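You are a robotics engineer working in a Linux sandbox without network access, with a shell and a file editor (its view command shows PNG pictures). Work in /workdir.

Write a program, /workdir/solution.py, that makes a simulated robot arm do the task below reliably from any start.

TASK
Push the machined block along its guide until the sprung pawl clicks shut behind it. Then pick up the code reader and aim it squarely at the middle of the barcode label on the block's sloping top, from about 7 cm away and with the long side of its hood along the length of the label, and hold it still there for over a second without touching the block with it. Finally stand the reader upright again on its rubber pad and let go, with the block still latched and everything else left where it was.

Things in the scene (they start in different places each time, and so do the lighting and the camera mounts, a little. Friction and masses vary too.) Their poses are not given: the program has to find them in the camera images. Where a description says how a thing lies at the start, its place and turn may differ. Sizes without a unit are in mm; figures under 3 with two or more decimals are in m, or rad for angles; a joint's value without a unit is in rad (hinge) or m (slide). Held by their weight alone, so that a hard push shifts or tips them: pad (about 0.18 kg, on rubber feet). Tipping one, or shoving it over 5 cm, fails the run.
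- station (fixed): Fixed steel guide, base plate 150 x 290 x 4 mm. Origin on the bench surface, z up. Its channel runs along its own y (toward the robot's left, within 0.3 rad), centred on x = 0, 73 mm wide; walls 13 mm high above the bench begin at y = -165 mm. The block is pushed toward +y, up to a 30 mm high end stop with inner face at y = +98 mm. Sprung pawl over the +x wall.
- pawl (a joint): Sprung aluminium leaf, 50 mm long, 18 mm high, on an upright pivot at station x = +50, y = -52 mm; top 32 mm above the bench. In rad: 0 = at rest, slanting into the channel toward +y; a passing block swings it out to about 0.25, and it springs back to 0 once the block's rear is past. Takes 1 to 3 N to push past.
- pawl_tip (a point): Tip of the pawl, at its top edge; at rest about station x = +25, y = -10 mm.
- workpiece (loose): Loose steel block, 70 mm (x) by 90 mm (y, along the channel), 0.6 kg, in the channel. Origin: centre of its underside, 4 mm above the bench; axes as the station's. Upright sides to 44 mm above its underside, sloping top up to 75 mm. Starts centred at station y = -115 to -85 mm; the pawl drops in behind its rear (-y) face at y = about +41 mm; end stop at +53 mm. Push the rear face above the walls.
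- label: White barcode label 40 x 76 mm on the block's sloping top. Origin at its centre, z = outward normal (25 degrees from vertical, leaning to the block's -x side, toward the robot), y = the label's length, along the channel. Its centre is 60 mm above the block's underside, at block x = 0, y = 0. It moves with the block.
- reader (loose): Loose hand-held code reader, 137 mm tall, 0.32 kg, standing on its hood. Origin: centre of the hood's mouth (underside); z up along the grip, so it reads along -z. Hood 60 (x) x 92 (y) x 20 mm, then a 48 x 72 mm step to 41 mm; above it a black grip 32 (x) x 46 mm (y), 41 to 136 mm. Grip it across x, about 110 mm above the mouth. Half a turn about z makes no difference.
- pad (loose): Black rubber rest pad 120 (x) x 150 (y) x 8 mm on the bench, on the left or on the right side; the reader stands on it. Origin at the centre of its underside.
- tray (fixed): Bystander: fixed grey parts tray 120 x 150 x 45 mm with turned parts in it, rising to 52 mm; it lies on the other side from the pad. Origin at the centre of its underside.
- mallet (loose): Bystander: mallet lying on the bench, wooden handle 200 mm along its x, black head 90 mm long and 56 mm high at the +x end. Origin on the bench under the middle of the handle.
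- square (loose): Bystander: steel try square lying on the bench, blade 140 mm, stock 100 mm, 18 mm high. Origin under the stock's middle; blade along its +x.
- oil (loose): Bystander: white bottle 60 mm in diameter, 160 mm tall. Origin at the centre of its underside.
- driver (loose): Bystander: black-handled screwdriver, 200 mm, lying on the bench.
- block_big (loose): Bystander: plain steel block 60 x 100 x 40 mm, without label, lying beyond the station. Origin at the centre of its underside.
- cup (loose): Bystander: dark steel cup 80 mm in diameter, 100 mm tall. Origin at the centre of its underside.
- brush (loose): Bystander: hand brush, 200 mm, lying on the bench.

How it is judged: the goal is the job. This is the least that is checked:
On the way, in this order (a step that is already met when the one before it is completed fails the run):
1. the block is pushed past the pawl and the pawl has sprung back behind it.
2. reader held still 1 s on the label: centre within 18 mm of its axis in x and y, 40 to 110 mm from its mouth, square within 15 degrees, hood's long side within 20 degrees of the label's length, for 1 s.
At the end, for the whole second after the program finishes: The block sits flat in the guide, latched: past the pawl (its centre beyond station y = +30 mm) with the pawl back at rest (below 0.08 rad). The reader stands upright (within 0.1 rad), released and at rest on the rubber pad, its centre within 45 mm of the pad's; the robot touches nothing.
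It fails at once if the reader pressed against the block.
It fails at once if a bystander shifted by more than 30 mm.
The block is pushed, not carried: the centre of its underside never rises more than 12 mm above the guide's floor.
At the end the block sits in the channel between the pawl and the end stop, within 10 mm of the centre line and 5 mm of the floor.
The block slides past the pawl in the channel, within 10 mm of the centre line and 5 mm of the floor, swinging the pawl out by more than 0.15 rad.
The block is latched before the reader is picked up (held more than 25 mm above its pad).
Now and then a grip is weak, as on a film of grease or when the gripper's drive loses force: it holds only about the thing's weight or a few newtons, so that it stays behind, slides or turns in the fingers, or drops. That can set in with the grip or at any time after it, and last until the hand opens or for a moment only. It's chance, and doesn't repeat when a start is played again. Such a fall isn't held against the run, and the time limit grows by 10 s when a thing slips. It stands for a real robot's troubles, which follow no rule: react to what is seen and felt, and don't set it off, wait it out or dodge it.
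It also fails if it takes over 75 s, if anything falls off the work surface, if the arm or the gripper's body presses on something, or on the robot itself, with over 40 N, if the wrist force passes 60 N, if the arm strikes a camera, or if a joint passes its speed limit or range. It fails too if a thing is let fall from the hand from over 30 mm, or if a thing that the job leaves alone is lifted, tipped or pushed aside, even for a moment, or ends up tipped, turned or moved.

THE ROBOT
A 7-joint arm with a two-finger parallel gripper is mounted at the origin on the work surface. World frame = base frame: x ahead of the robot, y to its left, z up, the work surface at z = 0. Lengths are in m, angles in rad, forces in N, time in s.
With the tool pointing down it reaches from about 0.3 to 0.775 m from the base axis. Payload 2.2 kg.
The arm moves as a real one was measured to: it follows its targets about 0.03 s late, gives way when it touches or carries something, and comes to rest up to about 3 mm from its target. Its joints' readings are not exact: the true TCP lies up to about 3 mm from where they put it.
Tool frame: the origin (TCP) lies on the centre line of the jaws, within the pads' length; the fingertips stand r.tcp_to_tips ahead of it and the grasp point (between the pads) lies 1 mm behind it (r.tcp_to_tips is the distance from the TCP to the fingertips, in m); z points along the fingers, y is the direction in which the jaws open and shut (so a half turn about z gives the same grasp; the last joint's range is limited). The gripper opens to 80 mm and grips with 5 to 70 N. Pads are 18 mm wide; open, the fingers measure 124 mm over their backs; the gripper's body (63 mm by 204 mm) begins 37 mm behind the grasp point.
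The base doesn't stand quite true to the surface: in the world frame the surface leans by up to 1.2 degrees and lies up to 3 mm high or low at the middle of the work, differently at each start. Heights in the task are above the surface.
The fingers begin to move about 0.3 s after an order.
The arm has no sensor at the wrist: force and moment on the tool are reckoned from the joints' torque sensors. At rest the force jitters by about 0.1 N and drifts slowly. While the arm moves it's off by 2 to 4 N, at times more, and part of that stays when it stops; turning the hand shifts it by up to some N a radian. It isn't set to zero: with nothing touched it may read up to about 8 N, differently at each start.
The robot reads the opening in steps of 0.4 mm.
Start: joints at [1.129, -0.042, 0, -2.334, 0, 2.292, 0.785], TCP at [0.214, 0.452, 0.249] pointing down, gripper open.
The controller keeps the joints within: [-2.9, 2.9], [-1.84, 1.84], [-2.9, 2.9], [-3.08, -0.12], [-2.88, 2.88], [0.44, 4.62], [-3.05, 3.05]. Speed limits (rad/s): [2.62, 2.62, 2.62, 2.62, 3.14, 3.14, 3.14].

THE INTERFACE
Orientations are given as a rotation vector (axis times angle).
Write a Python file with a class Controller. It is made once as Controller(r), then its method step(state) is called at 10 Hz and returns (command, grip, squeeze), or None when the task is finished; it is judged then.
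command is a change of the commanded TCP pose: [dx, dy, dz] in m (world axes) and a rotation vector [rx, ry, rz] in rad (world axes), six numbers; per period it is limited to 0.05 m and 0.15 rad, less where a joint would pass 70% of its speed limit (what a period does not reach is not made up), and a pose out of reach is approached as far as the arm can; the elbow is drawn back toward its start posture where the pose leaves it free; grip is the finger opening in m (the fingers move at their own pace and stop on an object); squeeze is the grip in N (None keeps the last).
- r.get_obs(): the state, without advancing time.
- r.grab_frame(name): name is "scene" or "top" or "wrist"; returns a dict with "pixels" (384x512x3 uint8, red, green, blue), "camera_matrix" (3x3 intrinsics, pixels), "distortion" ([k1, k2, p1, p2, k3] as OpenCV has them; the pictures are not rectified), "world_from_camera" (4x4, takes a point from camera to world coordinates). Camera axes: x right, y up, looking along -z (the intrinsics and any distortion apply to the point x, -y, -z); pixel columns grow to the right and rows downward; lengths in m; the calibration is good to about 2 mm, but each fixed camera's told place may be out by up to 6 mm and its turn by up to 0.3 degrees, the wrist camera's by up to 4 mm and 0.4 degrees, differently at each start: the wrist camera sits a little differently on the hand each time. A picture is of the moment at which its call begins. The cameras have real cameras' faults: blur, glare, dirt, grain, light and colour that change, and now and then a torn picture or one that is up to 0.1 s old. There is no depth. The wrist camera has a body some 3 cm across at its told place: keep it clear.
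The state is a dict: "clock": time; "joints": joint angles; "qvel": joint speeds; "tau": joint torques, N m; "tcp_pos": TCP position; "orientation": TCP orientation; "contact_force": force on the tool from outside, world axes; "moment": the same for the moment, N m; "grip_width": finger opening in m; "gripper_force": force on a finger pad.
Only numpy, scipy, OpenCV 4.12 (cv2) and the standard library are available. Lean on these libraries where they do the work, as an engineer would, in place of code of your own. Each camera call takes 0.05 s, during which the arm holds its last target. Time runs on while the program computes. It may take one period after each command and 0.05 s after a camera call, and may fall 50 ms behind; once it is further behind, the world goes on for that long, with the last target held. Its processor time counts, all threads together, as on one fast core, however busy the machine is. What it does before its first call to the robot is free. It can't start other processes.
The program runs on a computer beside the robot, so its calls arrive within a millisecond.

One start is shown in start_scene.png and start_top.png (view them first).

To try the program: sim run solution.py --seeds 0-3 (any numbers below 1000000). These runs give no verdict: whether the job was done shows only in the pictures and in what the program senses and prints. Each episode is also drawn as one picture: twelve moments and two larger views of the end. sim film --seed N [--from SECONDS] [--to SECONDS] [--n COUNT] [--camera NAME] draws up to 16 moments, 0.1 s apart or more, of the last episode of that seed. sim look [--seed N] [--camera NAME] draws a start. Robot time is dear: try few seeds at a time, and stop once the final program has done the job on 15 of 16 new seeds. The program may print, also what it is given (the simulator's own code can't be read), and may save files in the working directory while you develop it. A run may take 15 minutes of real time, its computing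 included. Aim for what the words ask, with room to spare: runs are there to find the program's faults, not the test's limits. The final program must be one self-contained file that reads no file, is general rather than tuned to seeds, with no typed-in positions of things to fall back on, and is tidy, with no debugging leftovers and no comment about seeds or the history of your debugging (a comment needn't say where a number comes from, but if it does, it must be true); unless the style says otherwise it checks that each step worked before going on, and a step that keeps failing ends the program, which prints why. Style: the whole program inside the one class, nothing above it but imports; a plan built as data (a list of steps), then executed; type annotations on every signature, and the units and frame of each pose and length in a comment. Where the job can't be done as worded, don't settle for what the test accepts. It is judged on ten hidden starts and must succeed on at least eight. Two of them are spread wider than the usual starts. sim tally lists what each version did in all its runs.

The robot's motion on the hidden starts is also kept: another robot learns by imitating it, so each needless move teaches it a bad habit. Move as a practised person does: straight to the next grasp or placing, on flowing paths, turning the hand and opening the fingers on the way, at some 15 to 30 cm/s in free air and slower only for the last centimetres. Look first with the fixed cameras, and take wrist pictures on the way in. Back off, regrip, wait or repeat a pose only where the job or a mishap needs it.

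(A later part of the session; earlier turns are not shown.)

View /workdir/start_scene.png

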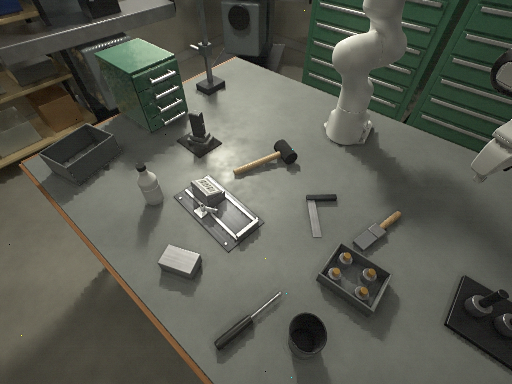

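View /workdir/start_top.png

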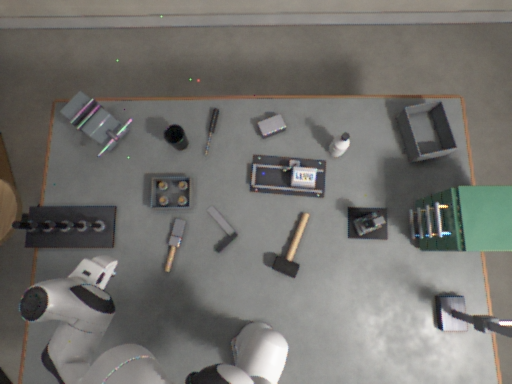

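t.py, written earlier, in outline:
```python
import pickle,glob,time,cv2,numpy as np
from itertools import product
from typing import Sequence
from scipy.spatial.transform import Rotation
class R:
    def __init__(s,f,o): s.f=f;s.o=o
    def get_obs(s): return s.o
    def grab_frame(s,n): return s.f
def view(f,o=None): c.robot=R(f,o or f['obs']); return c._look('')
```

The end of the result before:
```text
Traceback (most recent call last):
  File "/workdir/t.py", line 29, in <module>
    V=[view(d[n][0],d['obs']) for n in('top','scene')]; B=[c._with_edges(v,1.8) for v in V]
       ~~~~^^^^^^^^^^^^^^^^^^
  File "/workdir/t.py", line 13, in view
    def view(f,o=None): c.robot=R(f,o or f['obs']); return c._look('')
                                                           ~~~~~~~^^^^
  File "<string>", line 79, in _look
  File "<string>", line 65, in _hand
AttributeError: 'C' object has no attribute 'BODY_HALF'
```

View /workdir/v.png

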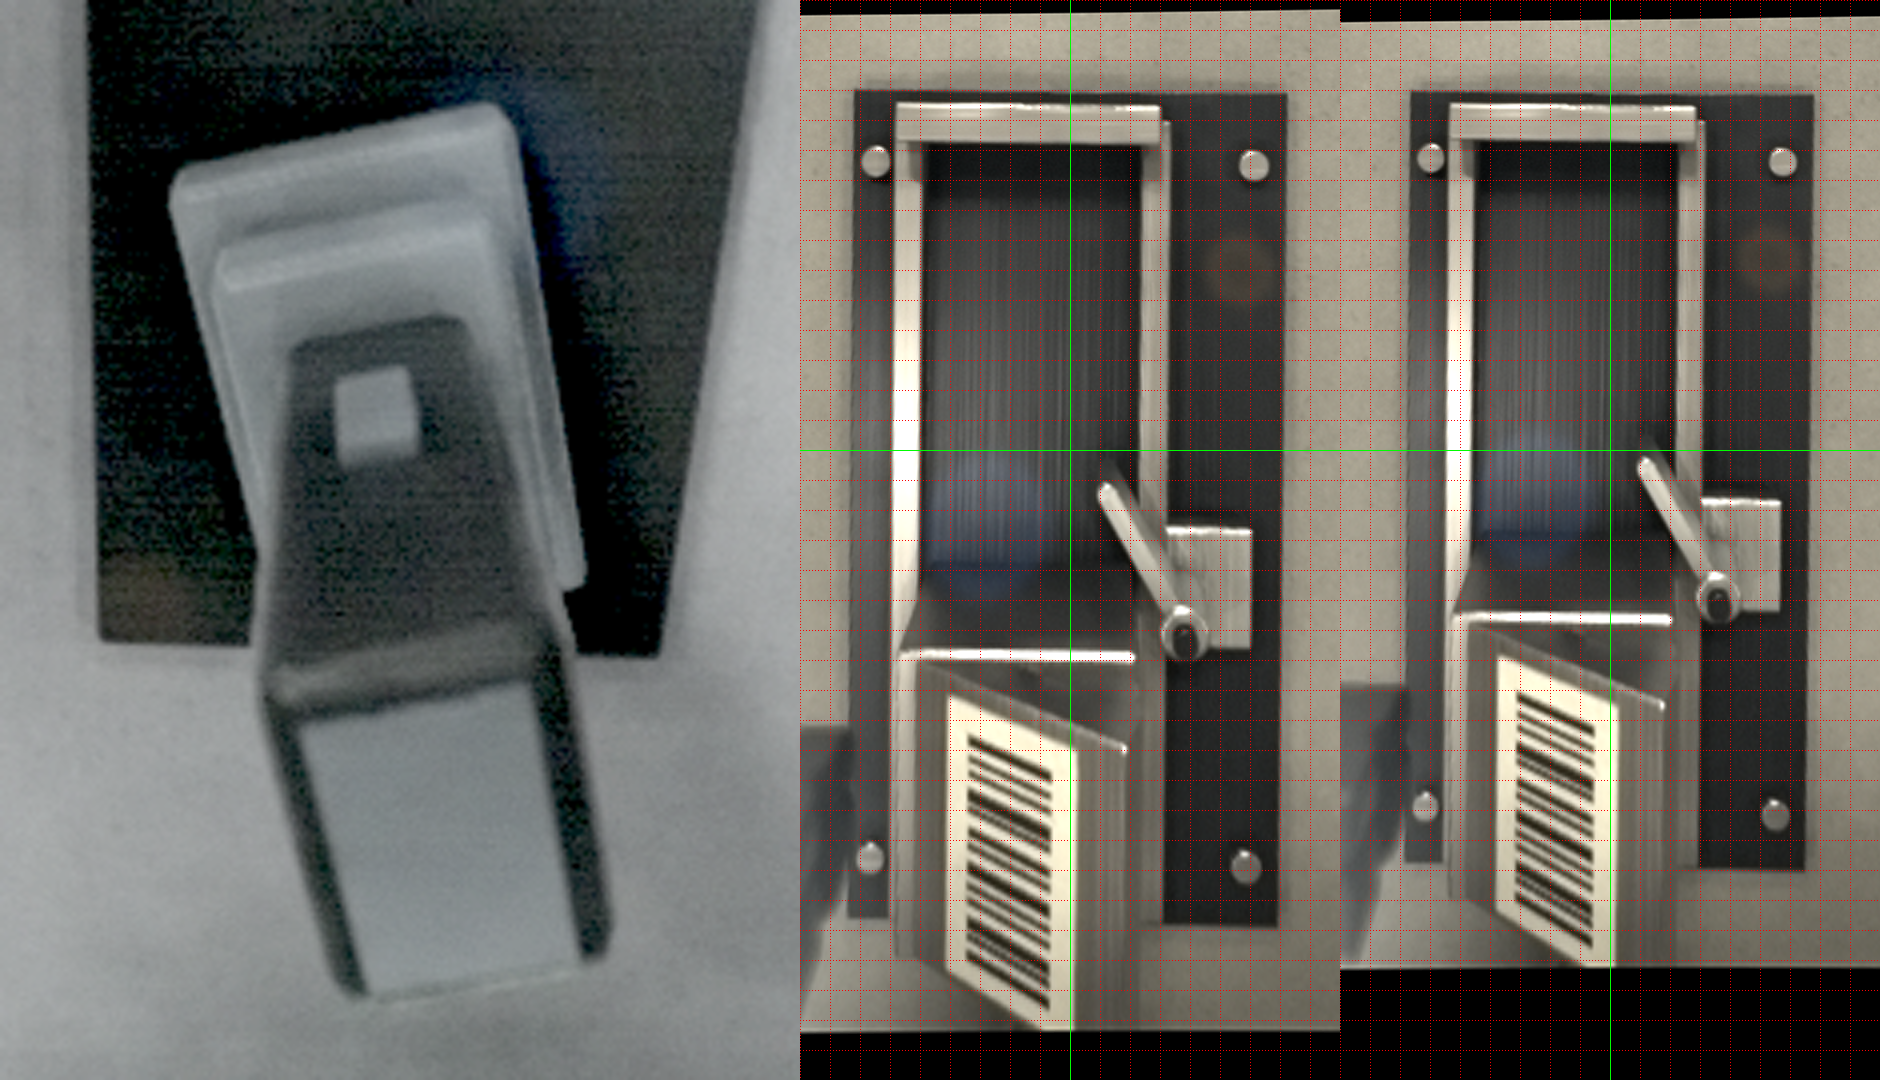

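```bash
cd /workdir; sed -i 's/^c=C()/C.BODY_HALF=(.0315,.102); c=C()/' t.py; OMP_NUM_THREADS=1 python3 t.py
```

View /workdir/v.png

```text
data/s0.pkl [(0.67, 0.72), (0.67, 0.56), (0.23, 0.22)] [-0.015 -0.004  0.012] [0.657 0.103] 0.33
   pad [(0.92, 0.9), (0.62, 0.57), (0.48, 0.51)] [-0.01  -0.004  0.01 ] [ 0.506 -0.319] 0.54
     rd 0.58 [ 0.    -0.002 -0.419] lab 0.85 [ 0.001 -0.108  0.064] 0.61
     rd 0.65 [-0.002 -0.003 -0.455] lab 0.87 [ 0.002 -0.107  0.065] 0.69
data/s1.pkl [(0.75, 0.69), (0.75, 0.52), (0.52, 0.44)] [ 0.008 -0.009  0.011] [ 0.53  -0.058] 0.26
   pad [(0.86, 0.84), (0.59, 0.56), (0.54, 0.58)] [ 0.009 -0.009  0.009] [ 0.404 -0.38 ] 0.47
     rd 0.58 [-0.002 -0.008  0.248] lab 0.83 [ 0.003 -0.101  0.064] 0.54
     rd 0.61 [-0.006 -0.013  0.266] lab 0.82 [ 0.003 -0.1    0.064] 0.62
data/s11.pkl [(0.76, 0.7), (0.62, 0.55), (0.59, 0.54)] [ 0.003 -0.001 -0.01 ] [ 0.617 -0.105] 0.26
   pad [(0.9, 0.92), (0.75, 0.61), (0.57, 0.6)] [ 0.007 -0.001 -0.007] [0.552 0.351] 0.48
     rd 0.48 [ 0.005 -0.011 -0.289] lab 0.5 [ 0.011 -0.09   0.068] 0.55
     rd 0.61 [ 0.003 -0.011 -0.282] lab 0.53 [-0.001 -0.089  0.064] 0.64
data/s12.pkl [(0.79, 0.82), (0.79, 0.65), (0.58, 0.63)] [ 0.    -0.005  0.   ] [0.631 0.166] 0.27
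   pad [(0.86, 0.91), (0.74, 0.67), (0.78, 0.62)] [-0.    -0.005 -0.009] [ 0.622 -0.262] 0.49
     rd 0.57 [0.011 0.006 0.199] lab 0.66 [ 0.002 -0.11   0.065] 0.56
     rd 0.56 [0.006 0.002 0.121] lab 0.84 [ 0.    -0.106  0.064] 0.64
data/s17.pkl [(0.77, 0.74), (0.67, 0.58), (0.62, 0.59)] [ 0.009 -0.007  0.012] [ 0.62  -0.033] 0.25
   pad [(0.84, 0.87), (0.6, 0.89), (0.51, 0.59)] [ 0.016 -0.003 -0.001] [ 0.394 -0.46 ] 0.45
     rd 0.45 [ 0.032  0.007 -0.079] lab 0.85 [ 0.    -0.104  0.064] 0.52
     rd 0.6 [ 0.004  0.003 -0.344] lab 0.84 [ 0.002 -0.101  0.063] 0.6
data/s2.pkl [(0.73, 0.73), (0.68, 0.6), (0.49, 0.47)] [-0.007  0.008  0.011] [ 0.557 -0.098] 0.27
   pad [(0.87, 0.91), (0.78, 0.69), (0.56, 0.52)] [-0.012  0.001  0.008] [0.425 0.432] 0.47
     rd 0.51 [ 0.011  0.007 -0.094] lab 0.8 [ 0.001 -0.092  0.064] 0.54
     rd 0.64 [ 0.01   0.005 -0.13 ] lab 0.83 [ 0.003 -0.089  0.064] 0.61
data/s20.pkl [(0.73, 0.45), (0.71, 0.4), (0.22, 0.25)] [-0.002  0.006 -0.001] [ 0.516 -0.105] 0.26
   pad [(0.9, 0.88), (0.76, 0.37), (0.52, 0.53)] [ 0.006  0.002 -0.017] [0.483 0.354] 0.48
     rd 0.53 [-0.012  0.     0.01 ] lab 0.54 [ 0.01  -0.098  0.067] 0.55
     rd 0.63 [-0.015  0.001 -0.004] lab 0.56 [ 0.008 -0.102  0.067] 0.63
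data/s21.pkl [(0.72, 0.77), (0.57, 0.59), (0.4, 0.44)] [-0.009 -0.007  0.003] [ 0.639 -0.025] 0.27
   pad [(0.92, 0.91), (0.56, 0.56), (0.52, 0.47)] [-0.007 -0.007  0.007] [0.563 0.334] 0.48
     rd 0.58 [ 0.01   0.009 -0.079] lab 0.85 [ 0.002 -0.086  0.064] 0.55
     rd 0.6 [ 0.005  0.007 -0.045] lab 0.86 [ 0.002 -0.085  0.064] 0.64
data/s23.pkl [(0.57, 0.79), (0.57, 0.62), (0.43, 0.53)] [-0.006  0.005  0.018] [ 0.672 -0.068] 0.27
   pad [(0.88, 0.91), (0.51, 0.89), (0.62, 0.58)] [-0.005  0.001 -0.007] [ 0.479 -0.463] 0.49
     rd 0.45 [ 0.009  0.003 -0.458] lab 0.8 [ 0.002 -0.087  0.063] 0.56
     rd 0.73 [ 0.004  0.001 -0.512] lab 0.8 [ 0.001 -0.089  0.064] 0.64
data/s28.pkl [(0.75, 0.75), (0.68, 0.58), (0.61, 0.59)] [-0.001  0.001 -0.008] [ 0.505 -0.074] 0.27
   pad [(0.84, 0.89), (0.56, 0.6), (0.53, 0.44)] [ 0.004 -0.001  0.001] [0.436 0.404] 0.49
     rd 0.54 [ 0.028 -0.038 -0.028] lab 0.85 [ 0.    -0.106  0.064] 0.57
     rd 0.68 [-0.003  0.009 -0.34 ] lab 0.79 [ 0.002 -0.105  0.064] 0.65
data/s3.pkl [(0.75, 0.8), (0.71, 0.62), (0.56, 0.62)] [0.001 0.005 0.005] [0.47  0.072] 0.27
   pad [(0.9, 0.92), (0.73, 0.68), (0.59, 0.71)] [0.001 0.003 0.009] [0.429 0.431] 0.49
     rd 0.56 [ 0.006  0.005 -0.52 ] lab 0.86 [-0.    -0.102  0.064] 0.56
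     rd 0.66 [ 0.003  0.006 -0.48 ] lab 0.85 [ 0.003 -0.099  0.065] 0.64
data/s30.pkl [(0.8, 0.8), (0.77, 0.62), (0.78, 0.61)] [ 0.008  0.005 -0.014] [0.637 0.13 ] 0.28
   pad [(0.83, 0.83), (0.78, 0.68), (0.48, 0.56)] [ 0.002  0.004 -0.025] [ 0.416 -0.469] 0.5
     rd 0.58 [-0.014 -0.003 -0.157] lab 0.79 [ 0.001 -0.098  0.064] 0.57
     rd 0.52 [-0.018 -0.009 -0.366] lab 0.85 [ 0.001 -0.096  0.064] 0.65
data/s35.pkl [(0.73, 0.64), (0.64, 0.5), (0.62, 0.52)] [-0.003 -0.007  0.016] [ 0.553 -0.084] 0.28
   pad [(0.87, 0.9), (0.63, 0.49), (0.42, 0.59)] [-0.001 -0.008  0.002] [0.447 0.339] 0.49
     rd 0.57 [-0.001  0.006  0.234] lab 0.59 [ 0.009 -0.116  0.067] 0.55
     rd 0.61 [-0.005  0.006  0.174] lab 0.74 [ 0.002 -0.112  0.065] 0.64
data/s39.pkl [(0.64, 0.77), (0.63, 0.57), (0.25, 0.25)] [0.002 0.005 0.007] [ 0.547 -0.068] 0.27
   pad [(0.93, 0.9), (0.9, 0.31), (0.47, 0.6)] [0.003 0.004 0.009] [0.392 0.337] 0.49
     rd 0.57 [ 0.004 -0.012  0.359] lab 0.48 [ 0.002 -0.09   0.065] 0.55
     rd 0.67 [-0.001 -0.012  0.364] lab 0.75 [ 0.001 -0.088  0.064] 0.63
data/s7.pkl [(0.73, 0.84), (0.54, 0.62), (0.46, 0.43)] [-0.011  0.002  0.01 ] [0.619 0.087] 0.27
   pad [(0.89, 0.93), (0.7, 0.66), (0.56, 0.8)] [-0.011  0.004  0.001] [0.494 0.354] 0.48
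     rd 0.5 [ 0.011 -0.009  0.312] lab 0.81 [-0.    -0.089  0.064] 0.56
     rd 0.63 [ 0.009 -0.01   0.341] lab 0.89 [ 0.001 -0.09   0.065] 0.64
```

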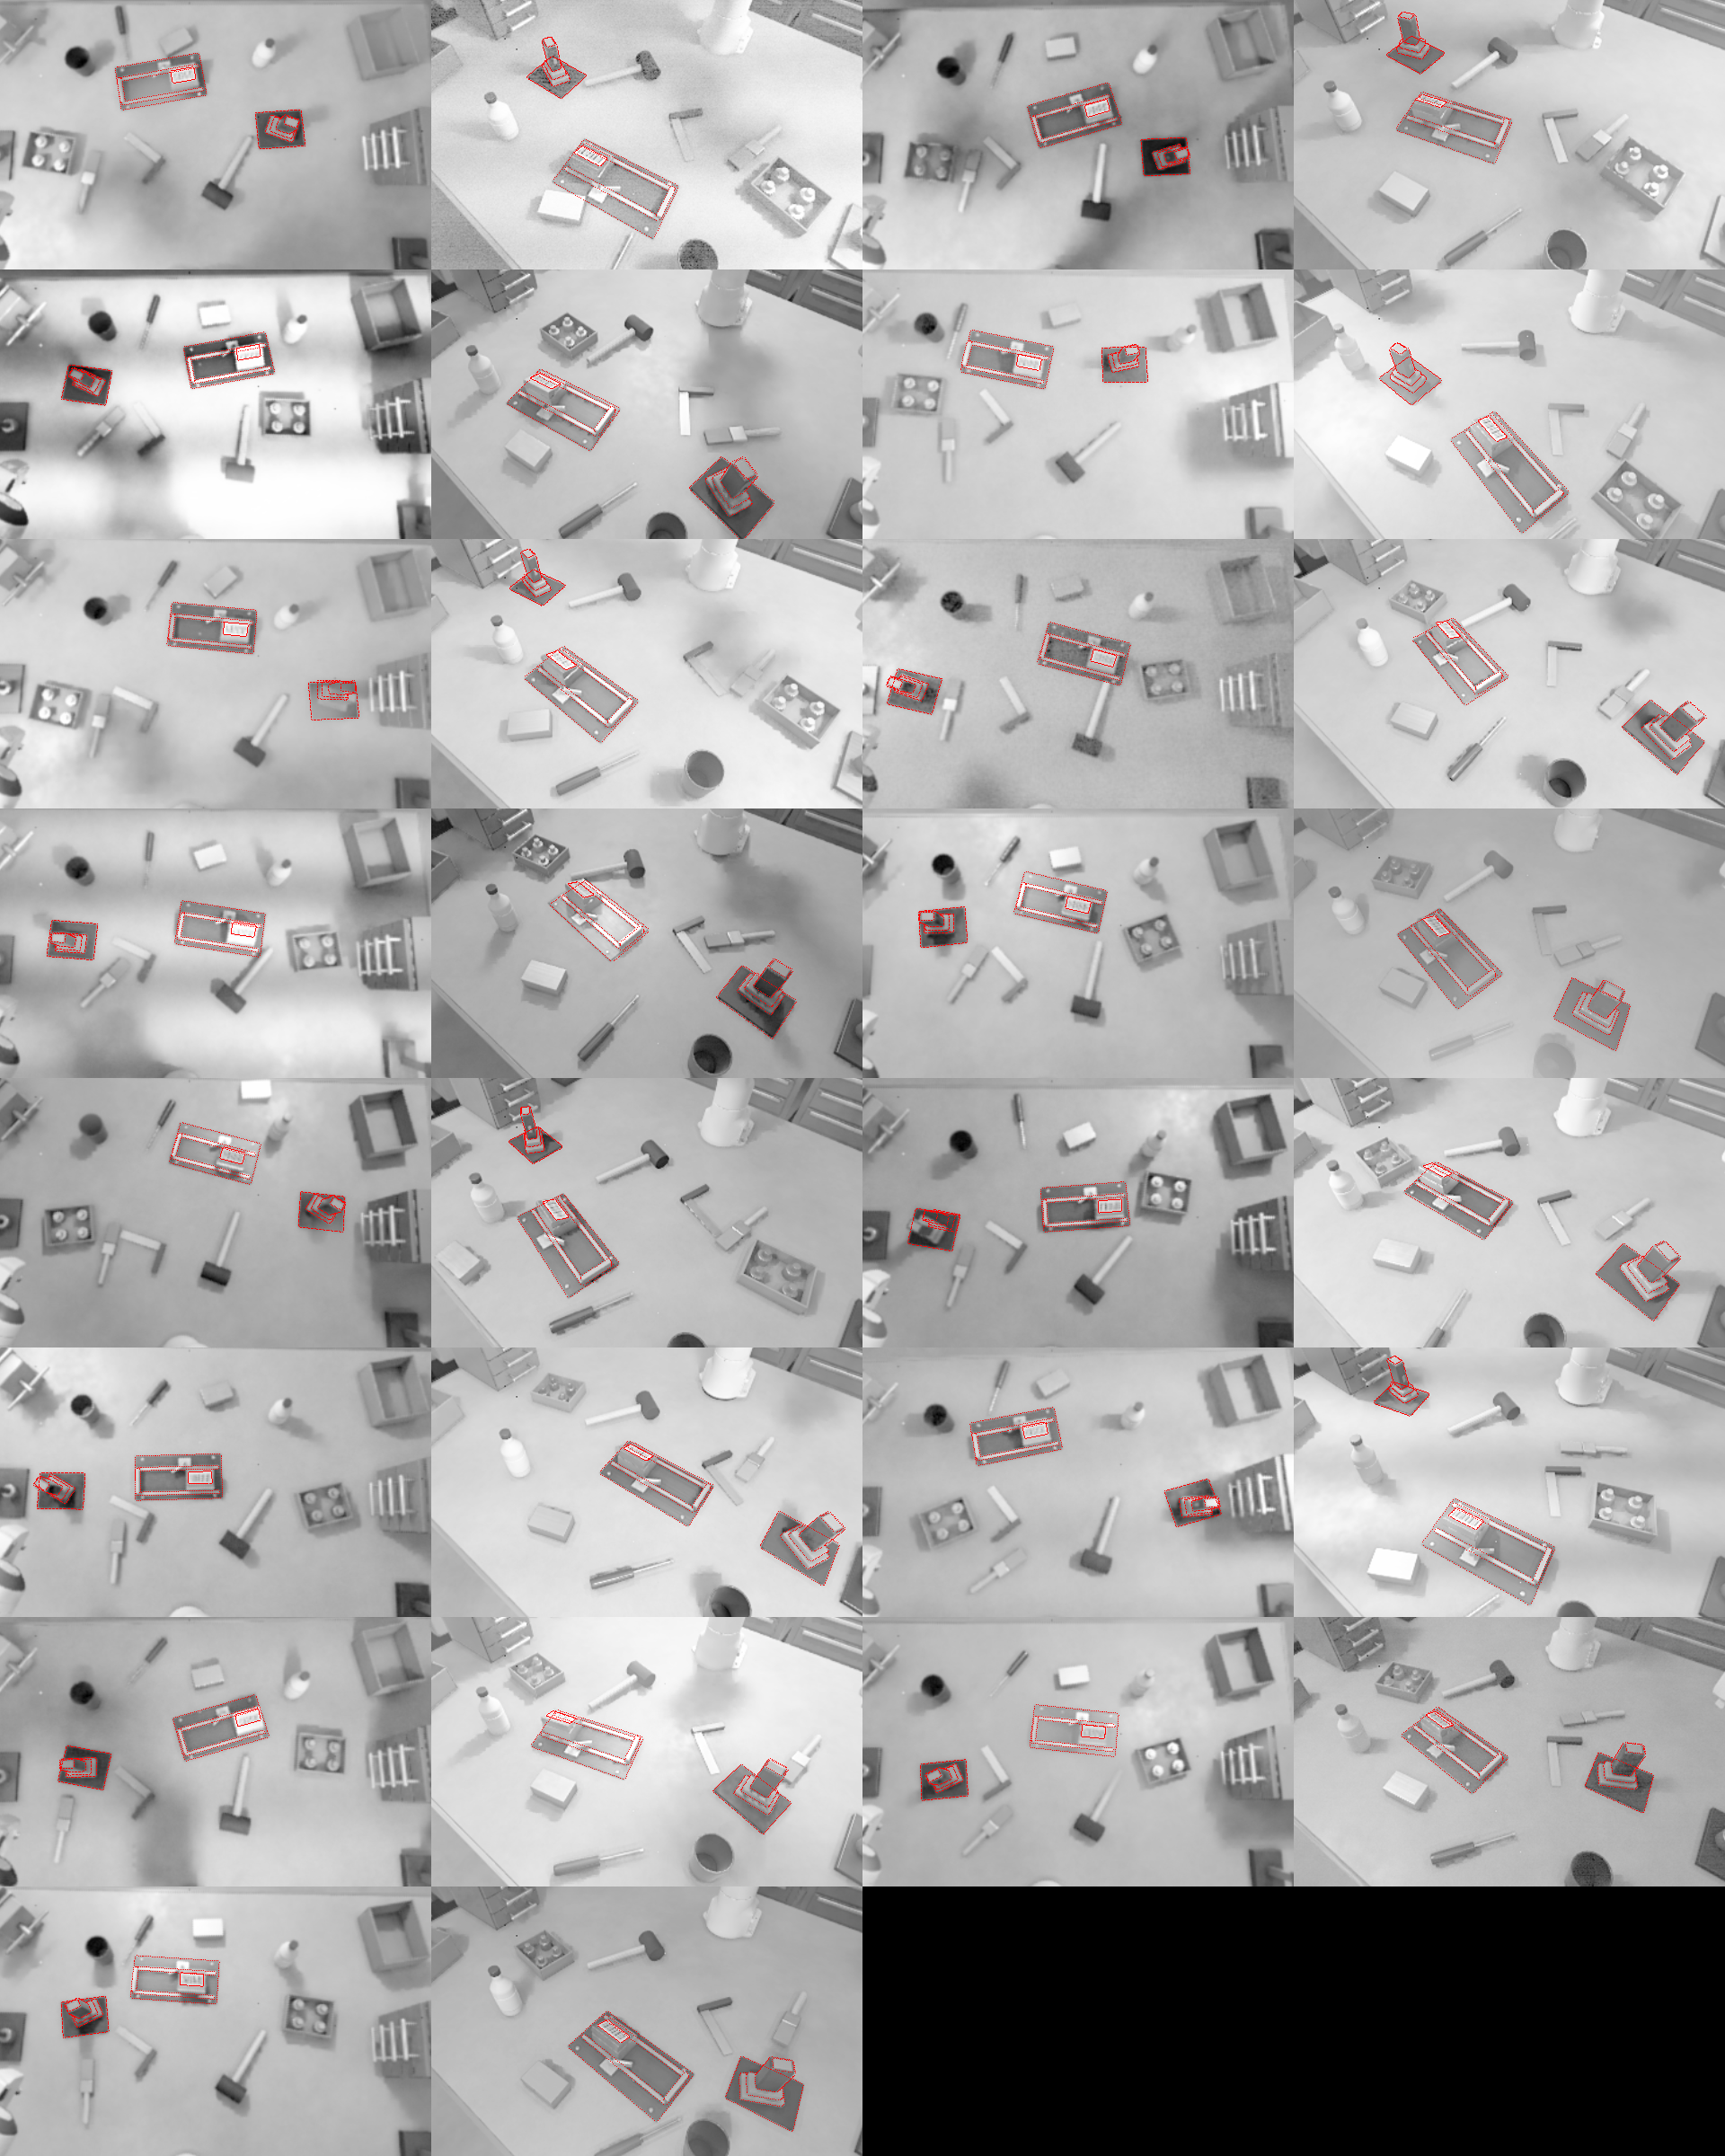

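```bash
cd /workdir; cat > t2.py <<'E'
from t import *
ims=[]; inv=np.linalg.inv
pf=M(C.PLATE); rails=M(C.RAILS[:2]); stop=M(C.RAILS[2:],.002); pawl=M(C.PAWL,.002)
FREE=(.01,.01,.005,.005,.005,.05)
for fn in sorted(glob.glob('data/h_*')):
    log,_=pickle.load(open(fn,'rb'))
    V=[view(f) for f in log[:2]];B=[c._with_edges(v,1.8) for v in V]
    g=c._search(B,plate,[c._pose(.55,rz=a) for a in np.arange(-.45,.46,.09)],c._grid((-.25,.25),(-.35,.35),(0,0),pitch=.012))[0]
    S=c._median([c._fit([v],st,c._fit([v],plate,g,FLAT)[1],FLAT)[1] for v in V])
    g=c._search(B,padc,[c._pose(.48,-.35,rz=a) for a in np.arange(-.6,.61,.15)],c._grid((-.25,.28),(-.25,.25),(0,0),pitch=.012))[0]
    P=c._median([c._fit([v],pad,g,FLAT)[1] for v in V])
    for f in log[2:]:
        if f['name']!='wrist': continue
        t=time.time(); v=view(f); o=[(blk,S@c._pose(0,-.1,.004))]; b=c._with_edges(v,2.5)
        n=len(c._outline(v,st,S,o)[0]); sp=np.linalg.norm(f['obs']['qvel'])
        if n>60:
            g=c._search([b],st,[S],c._grid((-.016,.016),(-.016,.016),(0,0),pitch=.004),o)[0]
            sc,s=c._fit([v],st,g,FREE,o)
            g=c._search([b],lab,[s@c._pose(y=-.1,z=.004)@L],c._grid((-.002,.002),(-.04,.16),(0,0),pitch=.002)@s[:3,:3].T)[0]
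            sl,l=c._fit([v],lab,g,(.002,.01,0,0,0,.02)); t=time.time()-t
            ex=[((inv(s)@c._fit([v],m,s,(.005,.005,0,0,0,0),o)[1])[:2,3]*1000).round(1) for m in(pf,rails,stop)]
            A=np.arange(-.2,.5,.02); ps=[c._scores([v],pawl,s@c._pose(.05,-.052,rz=.537-a),np.zeros((1,3)),o)[0] for a in A]
            print(f['tag'],n,round(sp,1),round(sc,2),(c._change(S,s)*1000).round(1),'lab',round(sl,2),((inv(s)@l)[:3,3]*1000).round(1),*ex,A[np.argmax(ps)].round(2),max(ps).round(2),round(t,3))
            if f['tag'] in 'abc': ims.append(draw(v,[(st,s,o),(lab,l),(pawl,s@c._pose(.05,-.052,rz=.537))]))
        if '0.53' in fn and len(c._outline(v,pad,P)[0])>70:
            o=[(rd,P@c._pose(-.004,-.01,.008,rz=.25))]
            g=c._search([b],pad,[P],c._grid((-.016,.016),(-.016,.016),(0,0),pitch=.004),o)[0]
            sc,p=c._fit([v],pad,g,FREE,o)
            g=c._search([b],rd,[p@c._pose(-.004,-.01,.008,rz=.25+a) for a in(-.2,-.1,0,.1,.2)],c._grid((-.009,.009),(-.009,.009),(0,0),pitch=.003))[0]
            sr,r=c._fit([v],rd,g,FLAT)
            print('   PAD',f['tag'],round(sp,1),round(sc,2),(c._change(P,p)*1000).round(1),round(sr,2),(c._change(P,r)*1000).round(1))
            if f['tag'] in 'eh': ims.append(draw(v,[(pad,p,o),(rd,r)]))
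ims=[i[:,280:780] for i in ims]
cv2.imwrite('v.png',np.vstack([np.hstack(ims[i:i+4]) for i in range(0,8,4)]))
E
OMP_NUM_THREADS=1 python3 t2.py
```

View /workdir/v.png

```text
mv 151 1.6 0.8 [-2.4  0.5 -0.5 -1.5  3.9  1.6] lab 0.0 [  -2. -140.   64.] [-0.5  0.4] [ 0.4 -7.9] [0.4 0.4] -0.2 0.0 0.02
mv 253 1.6 0.87 [-0.9 -2.4 -1.5 -2.8  6.4 -3.7] lab 0.81 [  0.4 -97.7  64.2] [-0.8  0.7] [ 0.3 -5.9] [ 1.1 -0.1] 0.04 0.82 0.022
mv 322 1.6 0.91 [-0.1 -3.  -2.4  3.6 10.3 -1.9] lab 0.94 [   1.3 -100.1   63.7] [-0.6  0.3] [ 0.3 -0.7] [ 0.3 -0.1] 0.04 0.75 0.024
mv 331 1.1 0.9 [-0.1 -2.6 -1.8  3.6  9.2  0.5] lab 0.94 [   1.3 -100.9   63.7] [-0.5 -0. ] [0.4 2.1] [0.3 0.2] 0.04 0.76 0.033
mv 248 0.4 0.87 [-0.5 -1.  -0.8 -1.3 10.3  2.1] lab 0.94 [   0.9 -102.2   64.4] [-0.6 -0. ] [0.4 0.2] [0. 0.] 0.02 0.76 0.03
a 250 0.3 0.87 [-0.8 -0.5 -0.6 -2.9  9.4  0.8] lab 0.94 [   1.2 -103.3   63.6] [-0.4 -0.4] [ 0.5 -0.1] [0. 0.] 0.02 0.76 0.026
mv 248 0.2 0.87 [-0.7 -0.9 -0.7 -2.4  9.3  0.4] lab 0.94 [   1.2 -102.9   63.6] [-0.5 -0.3] [0.4 0. ] [-0.  0.] 0.02 0.77 0.028
mv 228 0.7 0.86 [-0.4 -1.4 -1.3 -1.4 10.2  2.2] lab 0.94 [   0.8 -102.2   64.4] [-0.6 -0. ] [0.4 0.3] [0. 0.] 0.02 0.81 0.025
mv 192 0.9 0.87 [-0.5 -1.6 -1.6 -1.8 11.2  2.5] lab 0.93 [   0.7 -102.4   64.3] [-0.6 -0.1] [0.4 0.1] [0. 0.] 0.02 0.79 0.026
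mv 135 1.0 0.86 [-0.4 -2.  -2.2 -1.5  8.7  0.3] lab 0.93 [   1.1 -102.6   63.6] [-0.5  0. ] [0.5 0.1] [0. 0.] 0.02 0.54 0.022
mv 101 0.8 0.84 [-0.6 -2.1 -2.  -1.6  7.1  0.6] lab 0.92 [   1.4 -102.7   63.7] [-0.4  0.1] [1.1 0.1] [0. 0.] 0.3 0.19 0.024
mv 83 0.5 0.88 [-1.  -2.4 -1.6 -0.5  7.   4.2] lab 0.91 [   1.5 -102.1   63.8] [-0.3  0.2] [1.3 0.7] [0. 0.] -0.2 0.0 0.027
b 81 0.2 0.87 [-0.3 -2.1 -2.3 -1.4  6.2  1.6] lab 0.9 [   1.1 -102.4   63.6] [-0.5 -0. ] [ 0.8 -0. ] [0. 0.] -0.2 0.0 0.023
c 216 0.1 0.83 [-0.7 -1.8 -1.1  0.1 17.7  1.5] lab 0.91 [   0.6 -101.5   64.3] [-0.4  0. ] [0.4 1.5] [-0.  0.] 0.02 0.75 0.025
mv 244 0.1 0.91 [-0.4 -0.9 -0.7 -1.4 11.2  3.3] lab 0.94 [   0.7 -102.4   64.3] [-0.6 -0.1] [0.4 0.4] [0. 0.] 0.02 0.75 0.026
mv 231 0.3 0.89 [-0.5 -1.3 -1.5  0.4  9.5  3.2] lab 0.94 [   1.3 -102.7   63.7] [-0.6 -0. ] [0.3 0. ] [0. 0.] 0.02 0.78 0.023
mv 189 0.4 0.88 [-0.4 -2.2 -2.6  0.9  5.8  4.9] lab 0.93 [   1.6 -102.3   63.8] [-0.6 -0. ] [0.3 0.2] [0. 0.] 0.04 0.62 0.024
   PAD mv 0.4 0.93 [ 2.2 -2.4  2.4 -0.   1.4  6. ] 0.0 [-10.5 -21.5  10.4   0.    1.4  56. ]
mv 143 0.5 0.82 [-0.1 -2.7 -4.  -1.2  3.9  4. ] lab 0.9 [   1.8 -102.3   63.9] [-0.6  0.1] [0.7 0.4] [0. 0.] 0.04 0.52 0.023
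   PAD mv 0.5 0.93 [ 1.9 -3.   1.   5.3  2.3 10.9] 0.73 [ -2.9 -22.1   9.    5.6   1.6 267.3]
mv 82 0.5 0.72 [-1.3 -3.1 -1.7 -0.1  4.2  9.2] lab 0.86 [   0.8 -101.9   64.4] [-1.1  0.1] [0.8 0.7] [0. 0.] -0.2 0.0 0.022
   PAD mv 0.5 0.93 [ 1.  -4.8 -1.4  4.3  2.2  7.8] 0.75 [ -1.8 -14.3   6.5   4.6   1.6 260.8]
   PAD mv 0.5 0.96 [ 0.8 -4.9 -2.7  4.4  0.6  5.8] 0.58 [ -0.1 -11.2   5.3   4.5   0.1 234.9]
   PAD mv 0.4 0.95 [ 0.6 -4.3 -3.2  3.2  0.   4.6] 0.72 [ -0.1 -12.9   4.7   3.1  -0.4 265.7]
   PAD mv 0.2 0.93 [ 0.6 -3.4 -2.   0.6  0.6  2.7] 0.75 [ -0.2 -12.    6.    0.7   0.5 259. ]
   PAD d 0.1 0.93 [ 0.6 -3.2 -1.7  0.9  0.7  1.1] 0.75 [ -0.1 -11.9   6.3   1.    0.6 263.3]
   PAD e 0.1 0.93 [ 0.4 -3.  -1.5  0.   2.5  0.6] 0.72 [ -0.5 -12.2   6.5   0.4   2.5 261.2]
   PAD h 0.0 0.94 [ 3.3 -4.3 -1.3 -7.4  9.2  3.2] 0.75 [  1.2 -13.8   6.8  -6.2  10.1 256.3]
mv 92 1.5 0.84 [-5.2  1.7  8.5 -1.6 -2.8 -1.1] lab 0.0 [  -2. -140.   64.] [-1.4  0. ] [ 0.4 -4.8] [ 0.3 -0.2] -0.2 0.0 0.019
mv 276 1.6 0.85 [ -2.4  -5.2  -2.7   5.8   4.5 -14.3] lab 0.81 [ -1.7 -88.4  64.1] [-0.6  0.2] [ 0.4 -3.6] [ 1.2 -0.3] 0.04 0.75 0.027
mv 314 1.6 0.91 [ -1.2  -5.1  -3.7  12.9   2.6 -13.7] lab 0.9 [ -0.4 -90.6  63.8] [-0.5 -0.3] [0.2 1.5] [1.3 0.1] 0.04 0.74 0.024
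mv 272 1.1 0.9 [-0.2 -3.  -4.  13.2  7.2 -7.9] lab 0.92 [ -0.5 -93.2  63.8] [-0.5  1.2] [0.3 1.7] [ 0.4 -0.6] -0.02 0.77 0.024
mv 238 0.4 0.88 [-0.2 -1.5 -3.2  7.4  8.5 -2.1] lab 0.93 [ -0.2 -94.7  63.9] [-0.5 -0.1] [0.5 0.4] [0. 0.] -0.02 0.74 0.025
a 241 0.3 0.89 [-0.3 -1.6 -3.1  7.5  8.2 -1.4] lab 0.93 [ -0.1 -94.5  64. ] [-0.5 -0.1] [0.5 0.6] [-0. -0.] -0.0 0.77 0.024
mv 240 0.2 0.89 [-0.4 -1.7 -3.2  7.2  8.  -1. ] lab 0.93 [ -0.1 -94.5  64. ] [-0.5 -0.1] [0.5 0.5] [-0.  0.] -0.02 0.76 0.025
mv 221 0.5 0.88 [-0.4 -1.6 -3.6  6.2  8.3 -0.8] lab 0.93 [ -0.1 -94.9  63.9] [-0.5 -0. ] [0.5 0.2] [-0.  0.] -0.02 0.72 0.026
mv 196 0.7 0.86 [-0.6 -2.3 -3.9  5.9  7.9 -0.9] lab 0.93 [ -0.2 -94.6  63.9] [-0.5  0. ] [0.5 0.2] [ 0. -0.] -0.0 0.81 0.023
mv 151 0.8 0.82 [-0.8 -2.8 -4.8  4.3  7.4 -0.1] lab 0.93 [ -0.2 -94.7  63.9] [-0.5 -0. ] [0.6 0.1] [-0. -0.] -0.0 0.69 0.022
mv 113 0.6 0.82 [-0.8 -3.4 -5.2  2.8  7.6 -0.8] lab 0.92 [ -0.3 -94.6  63.9] [-0.5 -0.1] [0.6 0.3] [ 0. -0.] -0.04 0.33 0.022
mv 97 0.4 0.84 [-0.4 -3.5 -4.9  2.6  7.8 -3.3] lab 0.88 [ -0.4 -98.8  63.8] [-0.4 -0.1] [0.5 0.2] [-0.  0.] -0.2 0.0 0.022
b 95 0.2 0.82 [-0.7 -4.2 -4.8  2.9  6.8 -1.5] lab 0.89 [ -0.3 -93.2  63.8] [-0.5  0.2] [0.5 1.2] [-0.  0.] -0.2 0.0 0.023
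c 208 0.1 0.87 [-1.2 -2.6 -2.9 14.3 10.8 -0.7] lab 0.92 [ -0.7 -93.1  63.7] [-0.4  0.1] [0.4 0. ] [0. 0.] -0.0 0.76 0.023
mv 240 0.0 0.89 [-0.3 -1.4 -2.9  7.8  8.2 -1.3] lab 0.93 [ -0.1 -94.4  63.9] [-0.5 -0.1] [0.5 0.6] [ 0. -0.] -0.02 0.73 0.024
mv 241 0.1 0.89 [-0.3 -1.4 -2.9  8.1  8.5 -1.4] lab 0.93 [ -0.1 -94.4  63.9] [-0.5 -0.1] [0.5 0.6] [0. 0.] -0.0 0.77 0.024
mv 268 0.1 0.88 [-0.  -0.2 -2.4  4.9  9.3 -1.9] lab 0.94 [ -0.1 -95.4  64. ] [-0.5 -0.5] [0.5 0.2] [0.1 0.2] -0.02 0.66 0.029
mv 277 0.1 0.88 [-0.4 -1.5 -2.9  9.   9.4 -1.4] lab 0.94 [ -0.2 -94.2  63.9] [-0.5 -0.6] [0.5 1.8] [-0.1 -0.4] -0.0 0.77 0.023
mv 315 0.1 0.89 [-0.7 -2.2 -3.3  9.6  9.1 -1. ] lab 0.94 [ -0.2 -93.6  63.9] [-0.5 -0.3] [0.5 2.3] [-0.4  0.2] -0.0 0.75 0.024
mv 316 0.1 0.89 [-0.8 -2.4 -3.5  9.7  9.4 -0.6] lab 0.94 [ -0.2 -93.3  63.9] [-0.5 -0.3] [0.5 2.3] [-0.5  0.2] -0.0 0.75 0.022
mv 310 0.1 0.9 [-0.9 -2.7 -3.7 10.5  9.2  0.1] lab 0.94 [ -0.3 -93.1  63.9] [-0.6 -0.2] [0.5 2.2] [-0.5  0.4] -0.0 0.74 0.022
mv 310 0.0 0.9 [-0.9 -2.9 -3.8 10.6  9.2  0.5] lab 0.94 [ -0.3 -92.9  63.8] [-0.6 -0.2] [0.4 1.9] [-0.4  0.4] -0.0 0.75 0.023
d 310 0.0 0.9 [-0.9 -2.9 -3.9 10.7  9.3  0.6] lab 0.94 [ -0.4 -92.8  63.8] [-0.6 -0.2] [0.4 1.9] [-0.4  0.4] -0.0 0.75 0.023
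e 282 0.0 0.84 [-1.3 -2.9 -3.7 11.6 10.5  0.8] lab 0.91 [ -0.7 -92.8  63.7] [-0.6 -0.2] [0.3 1.8] [-0.4  0.3] -0.0 0.68 0.023
h 287 0.0 0.79 [ 0.3 -2.6 -3.1 13.5  1.  -0.9] lab 0.61 [ -0.3 -87.1  63.9] [-0.7  0.5] [0.5 3.4] [ 0.7 -0.1] -0.0 0.66 0.022
```

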